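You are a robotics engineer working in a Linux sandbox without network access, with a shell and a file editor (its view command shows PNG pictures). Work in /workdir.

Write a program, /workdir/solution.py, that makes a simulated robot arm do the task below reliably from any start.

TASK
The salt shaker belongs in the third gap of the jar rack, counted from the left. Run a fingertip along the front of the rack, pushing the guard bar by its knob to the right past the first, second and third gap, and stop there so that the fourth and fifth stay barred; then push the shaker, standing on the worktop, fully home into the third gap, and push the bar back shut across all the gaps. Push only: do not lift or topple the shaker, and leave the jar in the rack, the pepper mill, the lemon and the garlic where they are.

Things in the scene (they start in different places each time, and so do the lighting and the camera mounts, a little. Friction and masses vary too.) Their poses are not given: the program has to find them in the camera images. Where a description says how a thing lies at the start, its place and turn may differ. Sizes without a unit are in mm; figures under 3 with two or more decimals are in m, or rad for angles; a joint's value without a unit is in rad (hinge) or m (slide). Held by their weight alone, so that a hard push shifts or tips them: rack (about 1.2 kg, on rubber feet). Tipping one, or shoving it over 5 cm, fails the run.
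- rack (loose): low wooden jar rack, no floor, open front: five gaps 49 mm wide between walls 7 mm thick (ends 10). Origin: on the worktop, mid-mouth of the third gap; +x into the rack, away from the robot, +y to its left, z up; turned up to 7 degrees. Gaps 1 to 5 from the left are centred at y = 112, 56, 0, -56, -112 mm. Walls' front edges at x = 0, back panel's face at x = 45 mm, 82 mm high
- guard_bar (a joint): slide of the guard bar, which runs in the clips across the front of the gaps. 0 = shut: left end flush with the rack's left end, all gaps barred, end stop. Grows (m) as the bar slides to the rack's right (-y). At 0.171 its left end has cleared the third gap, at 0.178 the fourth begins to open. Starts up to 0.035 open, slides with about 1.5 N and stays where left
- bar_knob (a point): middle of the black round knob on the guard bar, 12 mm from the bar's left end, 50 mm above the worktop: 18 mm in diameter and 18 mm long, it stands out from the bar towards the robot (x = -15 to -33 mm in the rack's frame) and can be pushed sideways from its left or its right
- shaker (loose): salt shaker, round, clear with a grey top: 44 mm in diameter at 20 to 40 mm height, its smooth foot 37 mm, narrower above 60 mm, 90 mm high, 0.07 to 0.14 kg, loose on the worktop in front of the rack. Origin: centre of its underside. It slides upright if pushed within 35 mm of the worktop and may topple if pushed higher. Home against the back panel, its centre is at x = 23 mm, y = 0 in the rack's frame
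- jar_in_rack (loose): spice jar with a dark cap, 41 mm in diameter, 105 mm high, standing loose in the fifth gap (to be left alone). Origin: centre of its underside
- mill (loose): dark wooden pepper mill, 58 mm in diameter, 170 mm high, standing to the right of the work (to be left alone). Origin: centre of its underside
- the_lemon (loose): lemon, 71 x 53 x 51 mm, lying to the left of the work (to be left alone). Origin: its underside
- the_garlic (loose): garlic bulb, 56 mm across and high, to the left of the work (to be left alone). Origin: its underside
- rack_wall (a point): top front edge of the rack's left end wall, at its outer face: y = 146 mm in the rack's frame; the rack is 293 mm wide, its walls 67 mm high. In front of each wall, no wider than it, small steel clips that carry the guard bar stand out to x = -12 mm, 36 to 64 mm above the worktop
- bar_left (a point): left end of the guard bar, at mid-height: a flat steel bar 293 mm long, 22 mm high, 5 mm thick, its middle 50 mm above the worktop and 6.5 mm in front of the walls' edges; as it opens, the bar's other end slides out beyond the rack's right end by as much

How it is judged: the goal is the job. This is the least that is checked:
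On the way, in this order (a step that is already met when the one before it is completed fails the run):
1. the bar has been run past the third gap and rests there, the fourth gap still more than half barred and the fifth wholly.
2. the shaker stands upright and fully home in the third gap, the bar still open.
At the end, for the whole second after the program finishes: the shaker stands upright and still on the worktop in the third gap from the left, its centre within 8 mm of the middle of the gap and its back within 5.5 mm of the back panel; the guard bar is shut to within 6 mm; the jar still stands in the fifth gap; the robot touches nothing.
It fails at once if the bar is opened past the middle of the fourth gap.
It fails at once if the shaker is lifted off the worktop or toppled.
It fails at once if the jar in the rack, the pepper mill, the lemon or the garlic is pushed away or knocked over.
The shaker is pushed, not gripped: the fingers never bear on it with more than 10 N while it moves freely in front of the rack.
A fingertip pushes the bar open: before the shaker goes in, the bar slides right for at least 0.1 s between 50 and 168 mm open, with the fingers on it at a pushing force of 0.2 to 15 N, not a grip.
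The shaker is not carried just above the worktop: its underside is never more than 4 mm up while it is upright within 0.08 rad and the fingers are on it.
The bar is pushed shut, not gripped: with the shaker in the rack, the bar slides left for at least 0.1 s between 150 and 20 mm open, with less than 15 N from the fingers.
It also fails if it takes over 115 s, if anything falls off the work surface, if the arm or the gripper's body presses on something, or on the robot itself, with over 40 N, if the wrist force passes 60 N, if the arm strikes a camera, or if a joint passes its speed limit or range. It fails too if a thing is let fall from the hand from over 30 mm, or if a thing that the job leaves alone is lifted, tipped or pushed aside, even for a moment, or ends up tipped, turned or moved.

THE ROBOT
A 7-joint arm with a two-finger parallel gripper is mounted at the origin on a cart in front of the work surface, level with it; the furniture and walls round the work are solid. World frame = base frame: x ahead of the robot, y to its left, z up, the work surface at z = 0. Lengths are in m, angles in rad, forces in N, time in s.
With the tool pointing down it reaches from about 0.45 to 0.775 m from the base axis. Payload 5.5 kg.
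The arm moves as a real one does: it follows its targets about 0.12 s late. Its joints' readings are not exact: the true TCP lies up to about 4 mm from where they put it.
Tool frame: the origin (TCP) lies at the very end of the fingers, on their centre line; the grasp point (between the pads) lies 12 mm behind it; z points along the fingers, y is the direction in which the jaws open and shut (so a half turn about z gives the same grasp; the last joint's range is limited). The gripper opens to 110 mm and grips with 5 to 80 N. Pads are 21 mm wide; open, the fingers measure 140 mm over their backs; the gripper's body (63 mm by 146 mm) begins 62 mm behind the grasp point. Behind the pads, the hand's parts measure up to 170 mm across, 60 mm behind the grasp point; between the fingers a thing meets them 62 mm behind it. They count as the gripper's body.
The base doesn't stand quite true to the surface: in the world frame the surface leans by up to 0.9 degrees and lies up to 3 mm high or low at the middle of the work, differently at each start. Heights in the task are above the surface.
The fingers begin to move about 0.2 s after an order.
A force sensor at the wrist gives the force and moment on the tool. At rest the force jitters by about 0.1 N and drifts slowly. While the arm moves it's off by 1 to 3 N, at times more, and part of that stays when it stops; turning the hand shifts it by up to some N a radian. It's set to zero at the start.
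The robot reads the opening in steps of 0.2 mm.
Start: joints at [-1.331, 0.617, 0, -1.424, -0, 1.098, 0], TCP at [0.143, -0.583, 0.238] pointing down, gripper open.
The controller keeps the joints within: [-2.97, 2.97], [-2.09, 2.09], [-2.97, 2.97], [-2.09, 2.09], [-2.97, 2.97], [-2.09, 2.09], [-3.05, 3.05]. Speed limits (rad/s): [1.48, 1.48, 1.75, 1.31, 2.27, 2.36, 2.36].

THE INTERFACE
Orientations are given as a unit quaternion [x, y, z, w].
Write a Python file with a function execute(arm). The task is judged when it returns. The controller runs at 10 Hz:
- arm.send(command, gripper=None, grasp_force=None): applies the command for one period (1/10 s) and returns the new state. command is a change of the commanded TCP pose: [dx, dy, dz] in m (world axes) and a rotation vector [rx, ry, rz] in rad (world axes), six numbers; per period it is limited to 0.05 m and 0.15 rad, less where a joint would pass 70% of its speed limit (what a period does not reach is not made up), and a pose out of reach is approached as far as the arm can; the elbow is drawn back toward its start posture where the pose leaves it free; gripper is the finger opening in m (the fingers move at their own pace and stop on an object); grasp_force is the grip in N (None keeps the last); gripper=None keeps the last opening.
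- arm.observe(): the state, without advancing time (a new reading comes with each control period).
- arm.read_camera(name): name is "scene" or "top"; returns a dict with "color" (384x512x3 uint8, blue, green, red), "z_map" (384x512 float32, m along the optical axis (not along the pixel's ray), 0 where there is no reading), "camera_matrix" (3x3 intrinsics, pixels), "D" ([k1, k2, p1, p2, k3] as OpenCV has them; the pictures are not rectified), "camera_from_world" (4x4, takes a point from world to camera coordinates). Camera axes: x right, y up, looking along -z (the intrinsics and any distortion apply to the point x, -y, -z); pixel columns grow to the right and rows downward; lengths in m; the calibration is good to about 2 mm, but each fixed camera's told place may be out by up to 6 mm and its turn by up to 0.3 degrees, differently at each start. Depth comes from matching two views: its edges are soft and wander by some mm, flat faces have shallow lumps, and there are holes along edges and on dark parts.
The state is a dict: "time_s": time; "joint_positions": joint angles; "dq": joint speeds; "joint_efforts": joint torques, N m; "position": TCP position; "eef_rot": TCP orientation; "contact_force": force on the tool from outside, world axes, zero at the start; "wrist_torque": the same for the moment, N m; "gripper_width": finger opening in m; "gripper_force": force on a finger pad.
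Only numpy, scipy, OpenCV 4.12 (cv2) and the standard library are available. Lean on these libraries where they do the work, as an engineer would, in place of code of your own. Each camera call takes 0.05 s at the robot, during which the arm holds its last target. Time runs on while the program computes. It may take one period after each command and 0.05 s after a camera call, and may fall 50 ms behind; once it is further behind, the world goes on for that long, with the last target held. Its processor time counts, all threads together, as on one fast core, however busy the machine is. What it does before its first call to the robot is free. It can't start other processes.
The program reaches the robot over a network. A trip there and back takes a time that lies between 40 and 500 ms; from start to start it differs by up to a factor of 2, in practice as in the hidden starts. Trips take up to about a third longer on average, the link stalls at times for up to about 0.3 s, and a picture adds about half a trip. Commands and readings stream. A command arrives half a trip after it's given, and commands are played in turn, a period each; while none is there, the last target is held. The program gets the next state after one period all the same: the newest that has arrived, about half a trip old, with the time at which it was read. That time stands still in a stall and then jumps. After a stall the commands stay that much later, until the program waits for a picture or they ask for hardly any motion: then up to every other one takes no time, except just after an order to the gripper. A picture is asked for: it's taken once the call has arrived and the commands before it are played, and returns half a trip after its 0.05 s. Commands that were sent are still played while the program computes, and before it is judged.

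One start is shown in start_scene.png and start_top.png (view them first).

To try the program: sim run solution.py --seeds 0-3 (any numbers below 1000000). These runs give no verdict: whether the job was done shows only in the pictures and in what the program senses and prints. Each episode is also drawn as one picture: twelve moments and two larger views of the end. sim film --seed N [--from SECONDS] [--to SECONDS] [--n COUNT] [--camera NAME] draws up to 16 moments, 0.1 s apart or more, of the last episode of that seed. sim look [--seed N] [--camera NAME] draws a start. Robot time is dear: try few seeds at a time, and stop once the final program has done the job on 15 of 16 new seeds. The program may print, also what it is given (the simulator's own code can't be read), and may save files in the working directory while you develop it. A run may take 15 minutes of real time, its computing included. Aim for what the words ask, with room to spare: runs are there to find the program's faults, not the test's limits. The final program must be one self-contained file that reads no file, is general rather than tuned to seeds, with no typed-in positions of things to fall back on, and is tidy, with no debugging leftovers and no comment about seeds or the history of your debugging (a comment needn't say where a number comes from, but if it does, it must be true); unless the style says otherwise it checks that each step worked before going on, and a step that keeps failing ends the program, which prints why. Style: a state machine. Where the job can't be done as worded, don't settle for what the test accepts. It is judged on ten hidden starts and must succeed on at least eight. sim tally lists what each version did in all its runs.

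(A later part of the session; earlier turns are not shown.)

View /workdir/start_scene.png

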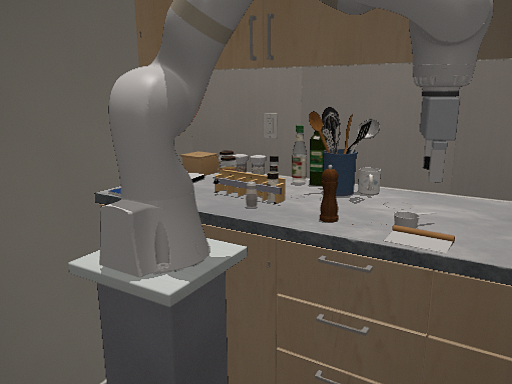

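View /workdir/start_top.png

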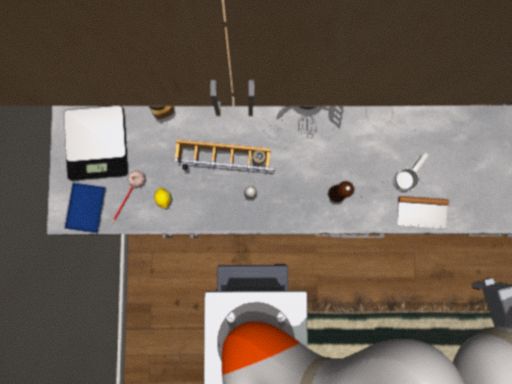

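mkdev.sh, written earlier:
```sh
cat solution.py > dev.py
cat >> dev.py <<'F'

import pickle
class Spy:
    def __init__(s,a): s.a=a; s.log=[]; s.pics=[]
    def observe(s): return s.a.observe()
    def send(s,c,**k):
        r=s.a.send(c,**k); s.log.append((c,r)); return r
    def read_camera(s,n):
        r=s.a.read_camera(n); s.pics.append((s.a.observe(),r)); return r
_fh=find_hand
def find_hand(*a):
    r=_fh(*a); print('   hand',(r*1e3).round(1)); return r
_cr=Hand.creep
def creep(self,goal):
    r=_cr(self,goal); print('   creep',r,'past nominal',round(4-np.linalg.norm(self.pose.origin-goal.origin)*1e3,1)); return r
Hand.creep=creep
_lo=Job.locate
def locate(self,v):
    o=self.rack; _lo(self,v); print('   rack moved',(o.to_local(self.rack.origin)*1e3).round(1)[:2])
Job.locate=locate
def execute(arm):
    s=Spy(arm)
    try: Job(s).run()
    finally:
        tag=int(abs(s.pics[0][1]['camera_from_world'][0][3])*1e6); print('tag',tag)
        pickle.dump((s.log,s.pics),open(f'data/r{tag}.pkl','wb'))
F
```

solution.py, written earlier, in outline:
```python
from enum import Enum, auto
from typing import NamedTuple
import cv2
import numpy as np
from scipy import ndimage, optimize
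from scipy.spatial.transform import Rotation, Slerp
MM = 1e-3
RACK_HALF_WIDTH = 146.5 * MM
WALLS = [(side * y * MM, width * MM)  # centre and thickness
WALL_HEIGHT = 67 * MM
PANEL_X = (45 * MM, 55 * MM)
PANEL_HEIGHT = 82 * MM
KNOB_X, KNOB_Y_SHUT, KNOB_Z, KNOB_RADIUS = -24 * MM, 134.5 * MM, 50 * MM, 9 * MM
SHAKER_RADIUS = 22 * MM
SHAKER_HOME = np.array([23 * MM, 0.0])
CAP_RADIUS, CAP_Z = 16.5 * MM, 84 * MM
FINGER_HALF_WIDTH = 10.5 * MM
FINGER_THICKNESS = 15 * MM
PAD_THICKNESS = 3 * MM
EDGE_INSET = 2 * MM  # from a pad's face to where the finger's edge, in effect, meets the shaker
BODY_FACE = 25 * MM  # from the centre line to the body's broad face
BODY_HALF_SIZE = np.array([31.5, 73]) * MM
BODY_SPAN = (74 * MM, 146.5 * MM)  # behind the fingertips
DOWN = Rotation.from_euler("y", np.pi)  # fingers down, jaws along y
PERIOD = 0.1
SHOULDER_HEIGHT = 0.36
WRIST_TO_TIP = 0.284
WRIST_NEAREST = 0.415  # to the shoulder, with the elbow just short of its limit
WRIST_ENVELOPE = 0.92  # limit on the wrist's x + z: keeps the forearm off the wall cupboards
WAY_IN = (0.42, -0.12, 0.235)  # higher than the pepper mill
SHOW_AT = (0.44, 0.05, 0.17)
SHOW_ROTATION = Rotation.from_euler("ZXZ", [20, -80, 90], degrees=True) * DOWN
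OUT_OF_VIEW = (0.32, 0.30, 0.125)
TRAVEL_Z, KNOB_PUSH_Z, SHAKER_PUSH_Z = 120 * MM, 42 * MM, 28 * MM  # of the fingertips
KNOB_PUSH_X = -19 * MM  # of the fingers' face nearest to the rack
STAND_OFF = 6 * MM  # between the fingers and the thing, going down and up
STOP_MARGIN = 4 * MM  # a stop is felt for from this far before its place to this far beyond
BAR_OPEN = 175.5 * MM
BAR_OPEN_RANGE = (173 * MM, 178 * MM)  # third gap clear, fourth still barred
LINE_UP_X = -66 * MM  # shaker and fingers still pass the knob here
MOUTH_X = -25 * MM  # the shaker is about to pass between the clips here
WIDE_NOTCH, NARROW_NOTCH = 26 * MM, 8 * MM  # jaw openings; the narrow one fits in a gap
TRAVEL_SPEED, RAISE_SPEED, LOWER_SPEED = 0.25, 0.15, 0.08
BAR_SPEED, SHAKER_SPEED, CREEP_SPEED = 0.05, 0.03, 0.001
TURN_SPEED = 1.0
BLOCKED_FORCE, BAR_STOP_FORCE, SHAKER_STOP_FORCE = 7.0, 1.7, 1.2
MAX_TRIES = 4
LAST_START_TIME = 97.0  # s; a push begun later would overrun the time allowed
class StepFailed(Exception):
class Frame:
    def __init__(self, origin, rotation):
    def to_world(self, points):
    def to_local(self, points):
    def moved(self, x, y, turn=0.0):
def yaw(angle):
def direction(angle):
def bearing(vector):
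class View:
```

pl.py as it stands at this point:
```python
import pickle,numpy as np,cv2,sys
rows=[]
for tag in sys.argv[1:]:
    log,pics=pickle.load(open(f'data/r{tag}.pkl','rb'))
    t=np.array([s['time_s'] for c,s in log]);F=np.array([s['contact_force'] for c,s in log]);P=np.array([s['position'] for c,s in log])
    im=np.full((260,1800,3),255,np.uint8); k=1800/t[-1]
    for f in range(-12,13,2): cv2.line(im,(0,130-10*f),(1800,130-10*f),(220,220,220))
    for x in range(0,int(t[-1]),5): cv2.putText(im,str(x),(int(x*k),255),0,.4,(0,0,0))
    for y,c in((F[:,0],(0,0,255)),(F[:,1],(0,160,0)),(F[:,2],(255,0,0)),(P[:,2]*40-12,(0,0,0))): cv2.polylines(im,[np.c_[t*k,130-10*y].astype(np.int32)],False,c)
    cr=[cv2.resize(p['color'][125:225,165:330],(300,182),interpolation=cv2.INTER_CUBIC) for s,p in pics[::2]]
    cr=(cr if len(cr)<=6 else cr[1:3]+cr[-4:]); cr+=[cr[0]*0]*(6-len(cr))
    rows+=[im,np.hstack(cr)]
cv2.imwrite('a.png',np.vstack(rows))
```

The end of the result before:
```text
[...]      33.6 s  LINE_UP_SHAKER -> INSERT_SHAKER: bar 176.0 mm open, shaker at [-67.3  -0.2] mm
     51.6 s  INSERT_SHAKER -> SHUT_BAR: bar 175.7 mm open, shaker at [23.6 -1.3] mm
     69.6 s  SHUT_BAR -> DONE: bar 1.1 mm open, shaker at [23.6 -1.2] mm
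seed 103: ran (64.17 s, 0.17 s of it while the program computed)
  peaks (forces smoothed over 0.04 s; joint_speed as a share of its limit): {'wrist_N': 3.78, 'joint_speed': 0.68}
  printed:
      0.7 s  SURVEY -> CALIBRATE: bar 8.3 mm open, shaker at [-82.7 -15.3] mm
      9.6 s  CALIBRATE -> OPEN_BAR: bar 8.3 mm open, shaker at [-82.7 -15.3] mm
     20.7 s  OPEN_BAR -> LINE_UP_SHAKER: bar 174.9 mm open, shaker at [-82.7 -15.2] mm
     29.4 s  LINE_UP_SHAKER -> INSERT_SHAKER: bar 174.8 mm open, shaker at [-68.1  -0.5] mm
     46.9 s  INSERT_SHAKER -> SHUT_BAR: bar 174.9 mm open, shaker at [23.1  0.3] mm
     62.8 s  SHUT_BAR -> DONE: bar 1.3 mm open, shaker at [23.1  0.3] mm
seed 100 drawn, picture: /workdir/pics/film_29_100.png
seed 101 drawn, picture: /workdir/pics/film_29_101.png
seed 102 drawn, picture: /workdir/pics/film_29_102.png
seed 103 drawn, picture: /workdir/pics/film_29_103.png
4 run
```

```bash
cd /workdir; for r in 104-107 108-111 112-115; do sim run solution.py --seeds $r > out_$r.txt; grep -v "printed\|CALIBRATE -> \|drawn" out_$r.txt; [ $(grep -c "> DONE" out_$r.txt) = 4 ] || break; done
python3 - <<'E'
import cv2,glob,numpy as np
t=[]
for n in range(100,116):
    f=glob.glob(f'pics/film_*_{n}.png')
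    if not f: t.append(t[0]*0); continue
    im=cv2.imread(f[0]); a=np.vstack([im[820:970,140:500],im[850:970,760:1120]]); cv2.putText(a,str(n),(3,14),0,.5,(0,0,255)); t.append(a)
cv2.imwrite('a.png',cv2.resize(np.vstack([np.hstack(t[i:i+4]) for i in range(0,16,4)]),None,fx=1.35,fy=1.35,interpolation=cv2.INTER_CUBIC))
E
sim tally
```

View /workdir/a.png

```text
seed 104: ran (70.9 s, 0.21 s of it while the program computed)
  peaks (forces smoothed over 0.04 s; joint_speed as a share of its limit): {'wrist_N': 4.89, 'joint_speed': 0.67}
      1.1 s  SURVEY -> CALIBRATE: bar 33.4 mm open, shaker at [-83.6  76.6] mm
     22.0 s  OPEN_BAR -> LINE_UP_SHAKER: bar 174.0 mm open, shaker at [-83.3  76.2] mm
     33.6 s  LINE_UP_SHAKER -> INSERT_SHAKER: bar 173.9 mm open, shaker at [-68.9  -0.9] mm
     51.5 s  INSERT_SHAKER -> SHUT_BAR: bar 173.9 mm open, shaker at [23.3  0.1] mm
     69.4 s  SHUT_BAR -> DONE: bar -0.3 mm open, shaker at [23.1  0.2] mm
seed 105: ran (65.73 s, 0.1 s of it while the program computed)
  peaks (forces smoothed over 0.04 s; joint_speed as a share of its limit): {'wrist_N': 4.49, 'joint_speed': 0.67}
      1.0 s  SURVEY -> CALIBRATE: bar 13.1 mm open, shaker at [-85.3 -51.7] mm
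     21.8 s  OPEN_BAR -> LINE_UP_SHAKER: bar 175.9 mm open, shaker at [-85.2 -51.8] mm
     32.3 s  LINE_UP_SHAKER -> INSERT_SHAKER: bar 175.8 mm open, shaker at [-68.7  -0. ] mm
     47.8 s  INSERT_SHAKER -> SHUT_BAR: bar 176.1 mm open, shaker at [22.7  0.4] mm
     64.3 s  SHUT_BAR -> DONE: bar 0.6 mm open, shaker at [22.7  0.3] mm
seed 106: ran (82.53 s, 0.09 s of it while the program computed)
  peaks (forces smoothed over 0.04 s; joint_speed as a share of its limit): {'wrist_N': 4.68, 'joint_speed': 0.68}
      0.8 s  SURVEY -> CALIBRATE: bar 2.6 mm open, shaker at [ -90.5 -106.1] mm
     22.2 s  OPEN_BAR -> LINE_UP_SHAKER: bar 174.6 mm open, shaker at [ -87.8 -111.5] mm
     35.6 s  LINE_UP_SHAKER failed: the shaker at [-63.   6.] mm is not yet lined up
     45.8 s  LINE_UP_SHAKER -> INSERT_SHAKER: bar 174.8 mm open, shaker at [-67.4  -1.6] mm
     63.3 s  INSERT_SHAKER -> SHUT_BAR: bar 174.6 mm open, shaker at [24.7 -2.4] mm
     81.1 s  SHUT_BAR -> DONE: bar -0.1 mm open, shaker at [24.8 -2.4] mm
seed 107: ran (68.71 s, 0.12 s of it while the program computed)
  peaks (forces smoothed over 0.04 s; joint_speed as a share of its limit): {'wrist_N': 6.39, 'joint_speed': 0.65}
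      0.7 s  SURVEY -> CALIBRATE: bar 13.0 mm open, shaker at [-84.  117.5] mm
     20.7 s  OPEN_BAR -> LINE_UP_SHAKER: bar 174.4 mm open, shaker at [-84.1 117.5] mm
     33.0 s  LINE_UP_SHAKER -> INSERT_SHAKER: bar 174.3 mm open, shaker at [-68.7  -1.4] mm
     49.6 s  INSERT_SHAKER -> SHUT_BAR: bar 174.4 mm open, shaker at [23.2 -0.3] mm
     67.3 s  SHUT_BAR -> DONE: bar 0.8 mm open, shaker at [23.4 -0.5] mm
4 run
seed 108: ran (77.83 s, 0.15 s of it while the program computed)
  peaks (forces smoothed over 0.04 s; joint_speed as a share of its limit): {'wrist_N': 5.49, 'joint_speed': 0.68}
      1.0 s  SURVEY -> CALIBRATE: bar 3.6 mm open, shaker at [-90.9 -46.1] mm
     22.2 s  OPEN_BAR failed: the bar stopped 178.5 mm open
     31.3 s  OPEN_BAR -> LINE_UP_SHAKER: bar 174.8 mm open, shaker at [-91.  -46.3] mm
     42.1 s  LINE_UP_SHAKER -> INSERT_SHAKER: bar 175.2 mm open, shaker at [-68.7  -0.8] mm
     59.0 s  INSERT_SHAKER -> SHUT_BAR: bar 175.1 mm open, shaker at [23.1  1.8] mm
     76.4 s  SHUT_BAR -> DONE: bar -0.2 mm open, shaker at [23.   1.5] mm
seed 109: ran (69.24 s, 0.12 s of it while the program computed)
  peaks (forces smoothed over 0.04 s; joint_speed as a share of its limit): {'wrist_N': 5.82, 'joint_speed': 0.67}
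      1.0 s  SURVEY -> CALIBRATE: bar 32.2 mm open, shaker at [-85.7 116.8] mm
     21.2 s  OPEN_BAR -> LINE_UP_SHAKER: bar 175.4 mm open, shaker at [-85.6 116.9] mm
     33.9 s  LINE_UP_SHAKER -> INSERT_SHAKER: bar 175.5 mm open, shaker at [-69.4  -1.7] mm
     50.2 s  INSERT_SHAKER -> SHUT_BAR: bar 175.5 mm open, shaker at [22.8  1.6] mm
     67.8 s  SHUT_BAR -> DONE: bar 1.1 mm open, shaker at [22.8  1.9] mm
seed 110: ran (79.13 s, 0.16 s of it while the program computed)
  peaks (forces smoothed over 0.04 s; joint_speed as a share of its limit): {'wrist_N': 5.05, 'joint_speed': 0.67}
      1.0 s  SURVEY -> CALIBRATE: bar 22.5 mm open, shaker at [-77.2 116.7] mm
     21.5 s  OPEN_BAR failed: the bar stopped 178.7 mm open
     30.5 s  OPEN_BAR -> LINE_UP_SHAKER: bar 175.5 mm open, shaker at [-77.5 116.6] mm
     44.0 s  LINE_UP_SHAKER -> INSERT_SHAKER: bar 175.3 mm open, shaker at [-67.3   1.4] mm
     60.8 s  INSERT_SHAKER -> SHUT_BAR: bar 175.5 mm open, shaker at [23.   2.6] mm
     77.7 s  SHUT_BAR -> DONE: bar 0.3 mm open, shaker at [23.1  2.9] mm
seed 111: ran (61.65 s, 0.12 s of it while the program computed)
  peaks (forces smoothed over 0.04 s; joint_speed as a share of its limit): {'wrist_N': 3.97, 'joint_speed': 0.67}
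      1.0 s  SURVEY -> CALIBRATE: bar 31.8 mm open, shaker at [-97.9 -66.3] mm
     21.1 s  OPEN_BAR -> LINE_UP_SHAKER: bar 176.1 mm open, shaker at [-95.5 -71.6] mm
     33.0 s  LINE_UP_SHAKER failed: the shaker at [-77.   2.] mm is not yet lined up
     42.1 s  LINE_UP_SHAKER failed: the shaker at [-74.  -1.] mm is not yet lined up
     51.0 s  LINE_UP_SHAKER failed: the shaker at [-76.   1.] mm is not yet lined up
     60.2 s  LINE_UP_SHAKER failed: the shaker at [-77.   2.] mm is not yet lined up
     60.2 s  giving up, as LINE_UP_SHAKER keeps failing
4 run
version 1, grab.py: 4 runs, on seeds 0-3; peak wrist force 0 N, highest fall 0 mm, largest shift of a thing to be left alone 0 mm
version 2, grab.py: 12 runs, on seeds 4-15; peak wrist force 0 N, highest fall 0 mm, largest shift of a thing to be left alone 0 mm
version 3, probe.py: 1 runs, on seeds 2; peak wrist force 3 N, highest fall 0 mm, largest shift of a thing to be left alone 0 mm
version 4, dev.py: 1 runs, on seeds 0; peak wrist force 4 N, highest fall 0 mm, largest shift of a thing to be left alone 0 mm
version 5, dev.py: 5 runs, on seeds 0-2,6,8; peak wrist force 10 N, highest fall 0 mm, largest shift of a thing to be left alone 0 mm
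version 6, dev.py: 2 runs, on seeds 5,14; peak wrist force 6 N, highest fall 0 mm, largest shift of a thing to be left alone 0 mm
version 7, solution.py as it stands: 12 runs, on seeds 100-111; peak wrist force 6 N, highest fall 0 mm, largest shift of a thing to be left alone 0 mm
```

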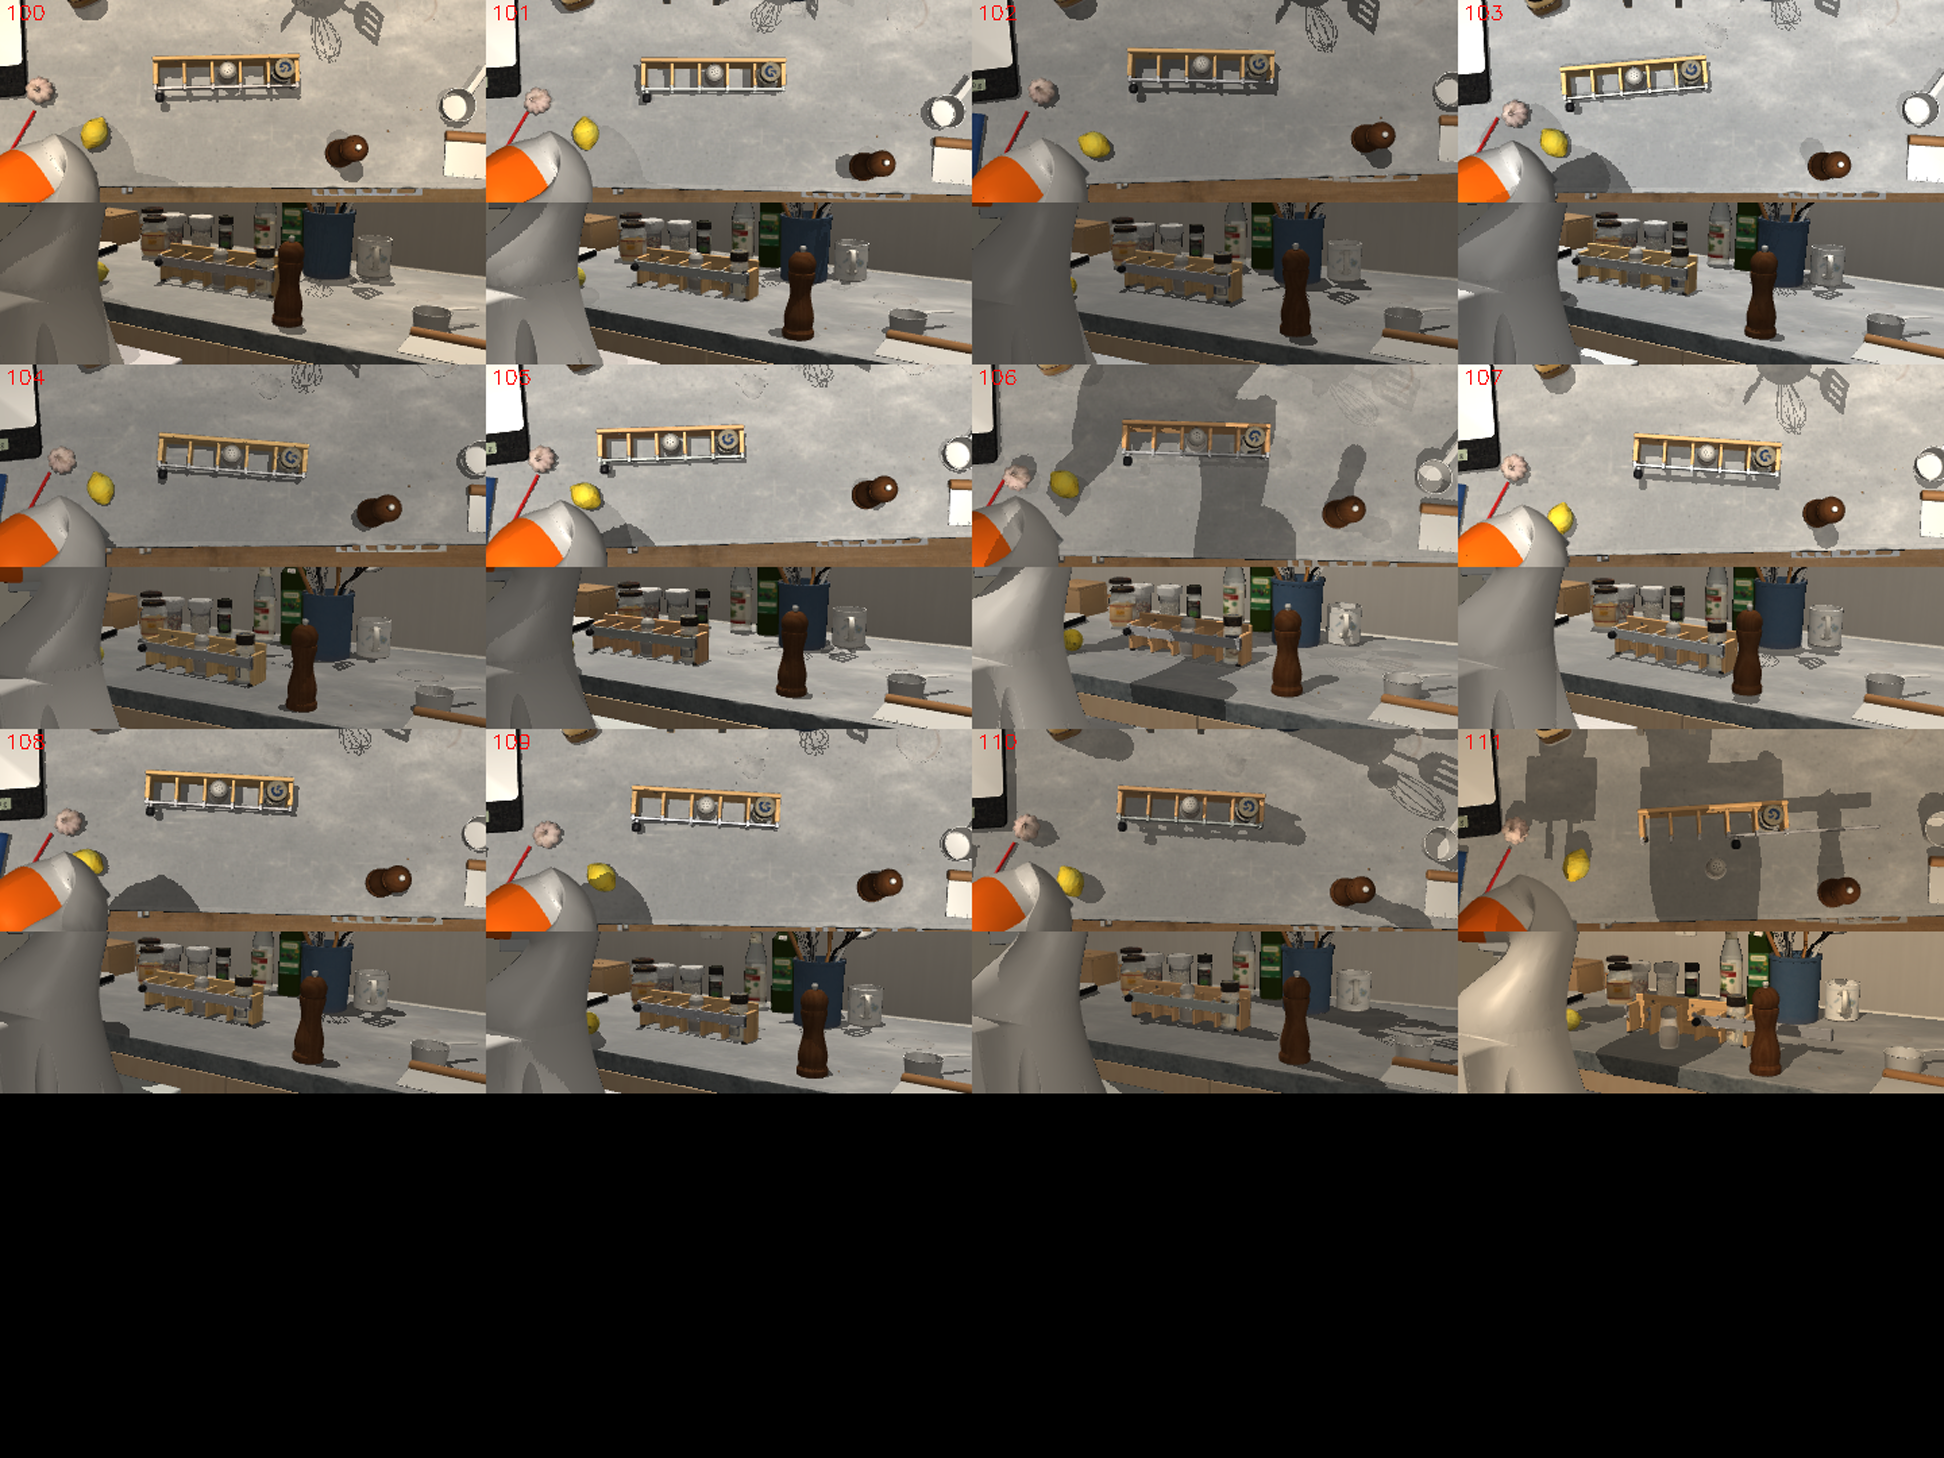

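```bash
cd /workdir; sed -i "s/r=s.a.read_camera(n); s.pics/r=s.a.read_camera(n); s.pics/" mkdev.sh; sh mkdev.sh; sim run dev.py --seeds 106,111 | grep -v "rack moved" | tee o.txt
cat > t3.py <<'E'
from solution import *
import pickle,sys
rows=[]
for tag in sys.argv[1:]:
    log,pics=pickle.load(open(f'data/r{tag}.pkl','rb')); pics=[p for s,p in pics]; v=View(pics[:2]); r=find_rack(v,find_worktop(v)); A=[];B=[]
    for k in [0]+list(range(4,len(pics),2))[:5]:
        v=View(pics[k:k+2]); s=find_shaker(v,r); g=np.arange(-40,40,.25)*MM
        a=v.plan(r,s[0]-g,s[1]-g,CAP_Z); a=cv2.normalize(a,None,0,255,cv2.NORM_MINMAX).astype(np.uint8); cv2.circle(a,(160,160),66,(0,0,255)); A.append(a)
        P=r.to_local(v.points); P=P[(abs(P[:,:2]-s)<.04).all(1)&(P[:,2]<.2)]; P=P[np.argsort(P[:,2])]; b=np.zeros((320,320),np.uint8)
        for p in P: cv2.circle(b,(int(160-(p[1]-s[1])*4e3),int(160-(p[0]-s[0])*4e3)),7,int(np.clip(p[2]*2500,1,255)),-1)
        b=cv2.applyColorMap(b,cv2.COLORMAP_TURBO);cv2.circle(b,(160,160),66,(255,255,255)); B.append(b)
    for X in(A,B): rows.append(np.hstack(X+[X[0]*0]*(6-len(X))))
cv2.imwrite('a.png',np.vstack(rows))
E
python3 t3.py $(awk '/tag/{print $2}' o.txt)
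```

View /workdir/a.png

```text
seed 106: ran (75.61 s, 0.55 s of it while the program computed)
  peaks (forces smoothed over 0.04 s; joint_speed as a share of its limit): {'wrist_N': 4.7, 'joint_speed': 0.68}
  printed:
      0.8 s  SURVEY -> CALIBRATE: bar 2.6 mm open, shaker at [ -90.5 -106.1] mm
       hand [-3.3 -6.6 -3.8]
       hand [-3.6 -6.1 -3.3]
     10.4 s  CALIBRATE -> OPEN_BAR: bar 2.6 mm open, shaker at [ -90.5 -106.1] mm
     22.3 s  OPEN_BAR -> LINE_UP_SHAKER: bar 174.7 mm open, shaker at [ -85.8 -111.7] mm
     35.8 s  LINE_UP_SHAKER -> INSERT_SHAKER: bar 174.8 mm open, shaker at [-63.6   4.1] mm
       creep True past nominal 3.6
     56.4 s  INSERT_SHAKER -> SHUT_BAR: bar 174.8 mm open, shaker at [24.1 -2.6] mm
       creep True past nominal 0.5
     74.2 s  SHUT_BAR -> DONE: bar -0.1 mm open, shaker at [24.8 -1.9] mm
    tag 5400
seed 111: ran (62.74 s, 0.62 s of it while the program computed)
  peaks (forces smoothed over 0.04 s; joint_speed as a share of its limit): {'wrist_N': 2.54, 'joint_speed': 0.67}
  printed:
      1.0 s  SURVEY -> CALIBRATE: bar 31.8 mm open, shaker at [-97.9 -66.3] mm
       hand [-0.7 -7.6 -0.9]
       hand [-1.3 -5.6 -0.7]
     10.1 s  CALIBRATE -> OPEN_BAR: bar 31.8 mm open, shaker at [-97.9 -66.3] mm
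     21.4 s  OPEN_BAR -> LINE_UP_SHAKER: bar 176.2 mm open, shaker at [-95.7 -72. ] mm
     33.5 s  LINE_UP_SHAKER failed: the shaker at [-78.   3.] mm is not yet lined up
     42.6 s  LINE_UP_SHAKER failed: the shaker at [-76.  -0.] mm is not yet lined up
     51.9 s  LINE_UP_SHAKER failed: the shaker at [-76.   1.] mm is not yet lined up
     61.3 s  LINE_UP_SHAKER failed: the shaker at [-77.   0.] mm is not yet lined up
     61.3 s  giving up, as LINE_UP_SHAKER keeps failing
    tag 62751
seed 106 drawn, picture: /workdir/pics/film_39_106.png
seed 111 drawn, picture: /workdir/pics/film_39_111.png
2 run
```

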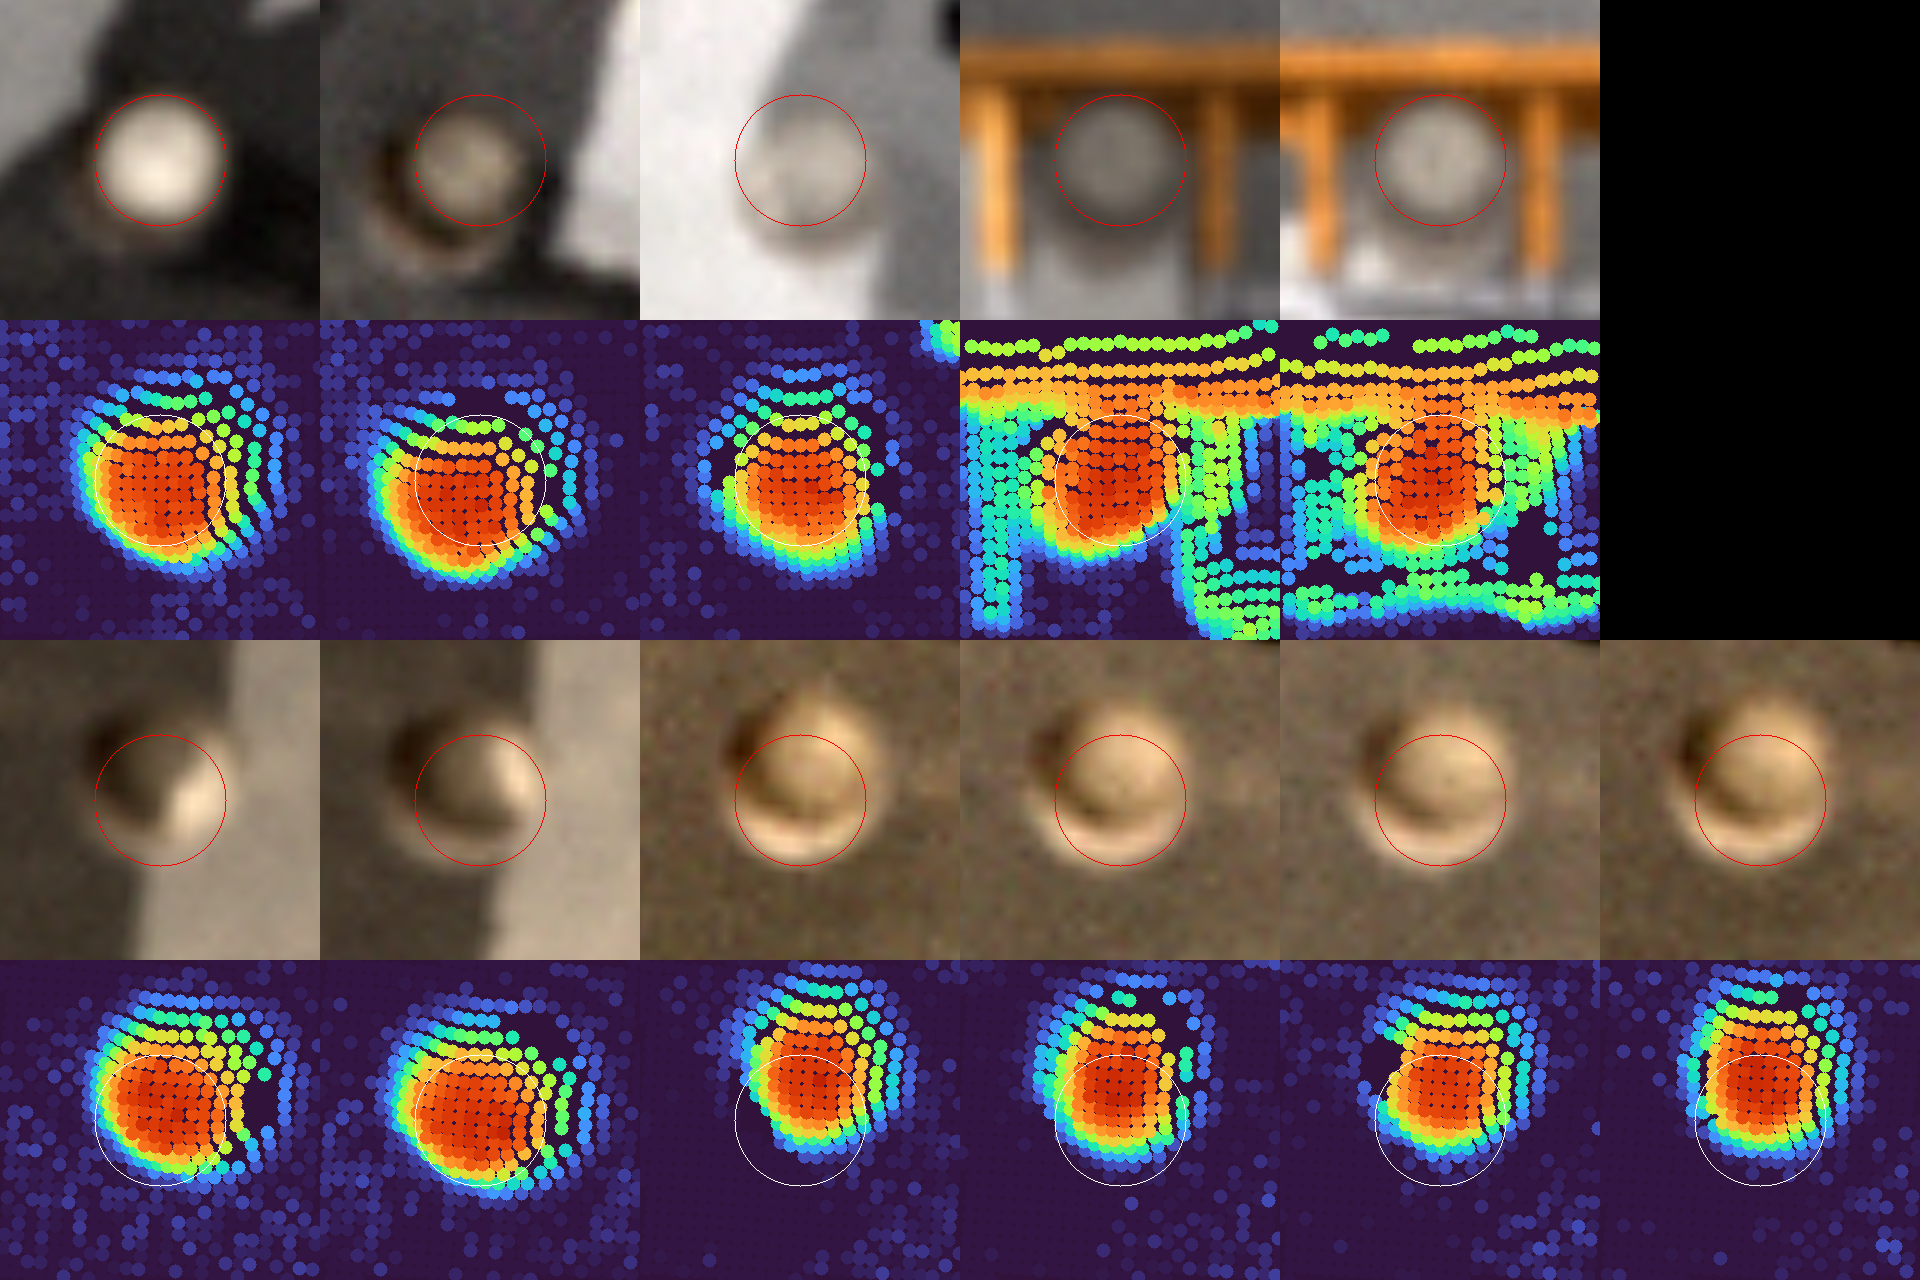

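```bash
cd /workdir; cat > t4.py <<'E'
import solution
from solution import *
import pickle,glob
fo=solution.fit_outline; last={}
def spy(view,frame,edges,search,rate=any_step,may_turn=False):
    r=fo(view,frame,edges,search,rate,may_turn)
    if rate is brighter_on_left:
        sd=view.colour_at(r.to_world(np.concatenate(edges).reshape(-1,3))).reshape(-1,2,3).mean(2); st=sd[:,0]-sd[:,1]
        last.update(d=r.to_local(frame.origin)[:2]*1e3,c=np.percentile(st,[10,25,50]))
    return r
solution.fit_outline=spy
D=[]
for f in sorted(glob.glob('data/[gr]*.pkl')):
    d=pickle.load(open(f,'rb'))
    if 'data/g' in f: sets=[d['top'][:2]]
    else: p=[p for s,p in d[1]]; sets=[p[k:k+2] for k in [0]+list(range(4,len(p),2))]
    v=View(sets[0]); r=find_rack(v,find_worktop(v))
    for x in sets:
        s=find_shaker(View(x),r); print(f[5:-4],(s*1e3).round(1),last['d'].round(1),last['c'].round())
        if last['c'][1]>10 and s[0]<0: D.append(last['d'])
print(np.mean(D,0),np.std(D,0),np.abs(D).max(0))
E
python3 t4.py
```

```text
g19319 [-82.8 -87.7] [-1.2 -3.6] [ 6.  9. 15.]
g22763 [ -82.  -112.7] [0.  0.9] [ 6. 11. 16.]
g23549 [-81.4  -6.6] [0.  0.3] [11. 14. 18.]
g33481 [-92.4  51.1] [ 1.8 -1.5] [11. 13. 18.]
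g37650 [-76.5  30.8] [-0.1 -0.3] [ 9. 11. 17.]
g43274 [-93.4  -3.5] [0.2 0.7] [10. 14. 19.]
g44424 [ -85.1 -111.7] [-0.8  0.3] [ 4.  8. 13.]
g46154 [-89.7  42. ] [-0.3 -0.7] [11. 12. 16.]
g46957 [-93.2 118.8] [-1.  -1.4] [15. 20. 26.]
g47182 [-95.6 -51.1] [0.  0.4] [16. 19. 23.]
g51412 [-92.8 -56.8] [0.4 0.8] [13. 15. 17.]
g51669 [-85.6 103.5] [2.7 0.4] [ 7. 11. 15.]
g52007 [-84.8  21.3] [-0.2 -0.8] [ 8. 11. 16.]
g55207 [-89.    3.6] [1.6 0.6] [ 8. 15. 18.]
g56952 [ -87.5 -111.5] [-1.8 -1. ] [12. 15. 19.]
g57879 [-94.5  58.1] [-1.2 -0.4] [14. 16. 18.]
r19319 [-82.8 -87.7] [-1.2 -3.6] [ 6.  9. 15.]
r19319 [-83.2 -87.6] [-1.9 -5.5] [ 6.  9. 12.]
r19319 [-68.1  -0.5] [2.2 0. ] [ 7. 10. 13.]
r19319 [23.8  0.7] [-1.4 -1.9] [20. 25. 28.]
r19319 [23.5  0.4] [-1.1 -0.7] [21. 24. 28.]
r43274 [-93.4  -3.5] [0.2 0.7] [10. 14. 19.]
r43274 [-93.3  -3.7] [-1.2  0.6] [10. 13. 17.]
r43274 [-70.6   1. ] [-0.4  0.7] [14. 17. 21.]
r43274 [23.5  0.4] [-0.4 -1. ] [35. 39. 41.]
r43274 [23.3  0.1] [-0.7 -0.5] [33. 37. 40.]
r44424 [ -85.1 -111.8] [-0.9 -1.1] [ 5.  9. 14.]
r44424 [ -85.4 -111.8] [ 0.8 -2. ] [ 4.  8. 15.]
r44424 [-69.3  -1.9] [-0.2  0.7] [10. 12. 15.]
r44424 [22.7 -1.4] [0.2 0.1] [25. 29. 32.]
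r44424 [23.  -1.2] [-0.  -0.3] [25. 27. 30.]
r46957 [-93.2 118.8] [-1.  -1.4] [15. 20. 26.]
r46957 [-93.1 118.9] [0.5 1.5] [16. 20. 25.]
r46957 [-69.5   2.9] [-0.9 -1.3] [16. 18. 20.]
r46957 [23.3 -2.2] [-1.5 -0.8] [32. 36. 40.]
r46957 [23.4 -2. ] [-2.5 -2.3] [34. 38. 42.]
r51669 [-85.7 103.2] [3.2 0. ] [ 8. 11. 15.]
r51669 [-85.8 103.2] [3.4 1.8] [ 7. 11. 15.]
r51669 [-85.8 103. ] [4.1 1.5] [ 8. 11. 15.]
r51669 [-67.6   2. ] [ 2.2 -0. ] [14. 15. 20.]
r51669 [22.6  0.1] [-2.1 -0.1] [25. 30. 33.]
r51669 [22.6  0.2] [-1.  0.] [24. 31. 34.]
r5400 [ -90.5 -106.1] [-3.5 -0.1] [26. 29. 30.]
r5400 [ -85.3 -111.5] [-6.8  5.4] [-1.  0.  4.]
r5400 [-62.8   4.1] [-3.4 -0.2] [-12.  -6.   3.]
r5400 [25.  -2.9] [-1.6  2.3] [2. 5. 9.]
r5400 [25.4 -1.9] [-2.7  4.4] [2. 4. 9.]
r55207 [-89.    3.5] [1.9 1.2] [ 8. 15. 17.]
r55207 [-89.1   3.7] [2.5 1.2] [ 7. 14. 17.]
r55207 [-69.3  -0.3] [0.5 0.1] [ 9. 11. 14.]
r55207 [23.4 -0.5] [-4.1 -0.1] [29. 33. 37.]
r55207 [23.3 -0.5] [-3.  -0.9] [31. 33. 36.]
r56952 [ -87.5 -111.5] [-1.8 -1. ] [12. 15. 19.]
r56952 [ -87.5 -111.4] [-0.9 -0. ] [11. 15. 18.]
r56952 [-68.5   0.4] [-1.7 -0.2] [14. 16. 23.]
r56952 [23.2 -1.3] [ 1.4 -1.3] [33. 34. 37.]
r56952 [23.2 -1. ] [ 1. -2.] [32. 34. 37.]
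r62751 [-97.9 -66.3] [ 4.1 -1.9] [-3.  2.  9.]
r62751 [-96.7 -70.1] [0.8 2. ] [-6. -0.  7.]
r62751 [-78.2   5.1] [10.5 -2.8] [-2.  1.  7.]
r62751 [-76.1   1.4] [8.7 0.7] [-0.  4.  8.]
r62751 [-75.6   2.4] [ 8.4 -1. ] [-2.  4.  7.]
r62751 [-76.8   2.1] [ 9.7 -0.1] [-1.  3.  8.]
[0.34353851 0.12021439] [1.71332675 0.88376504] [4.05889893 1.77783203]
```

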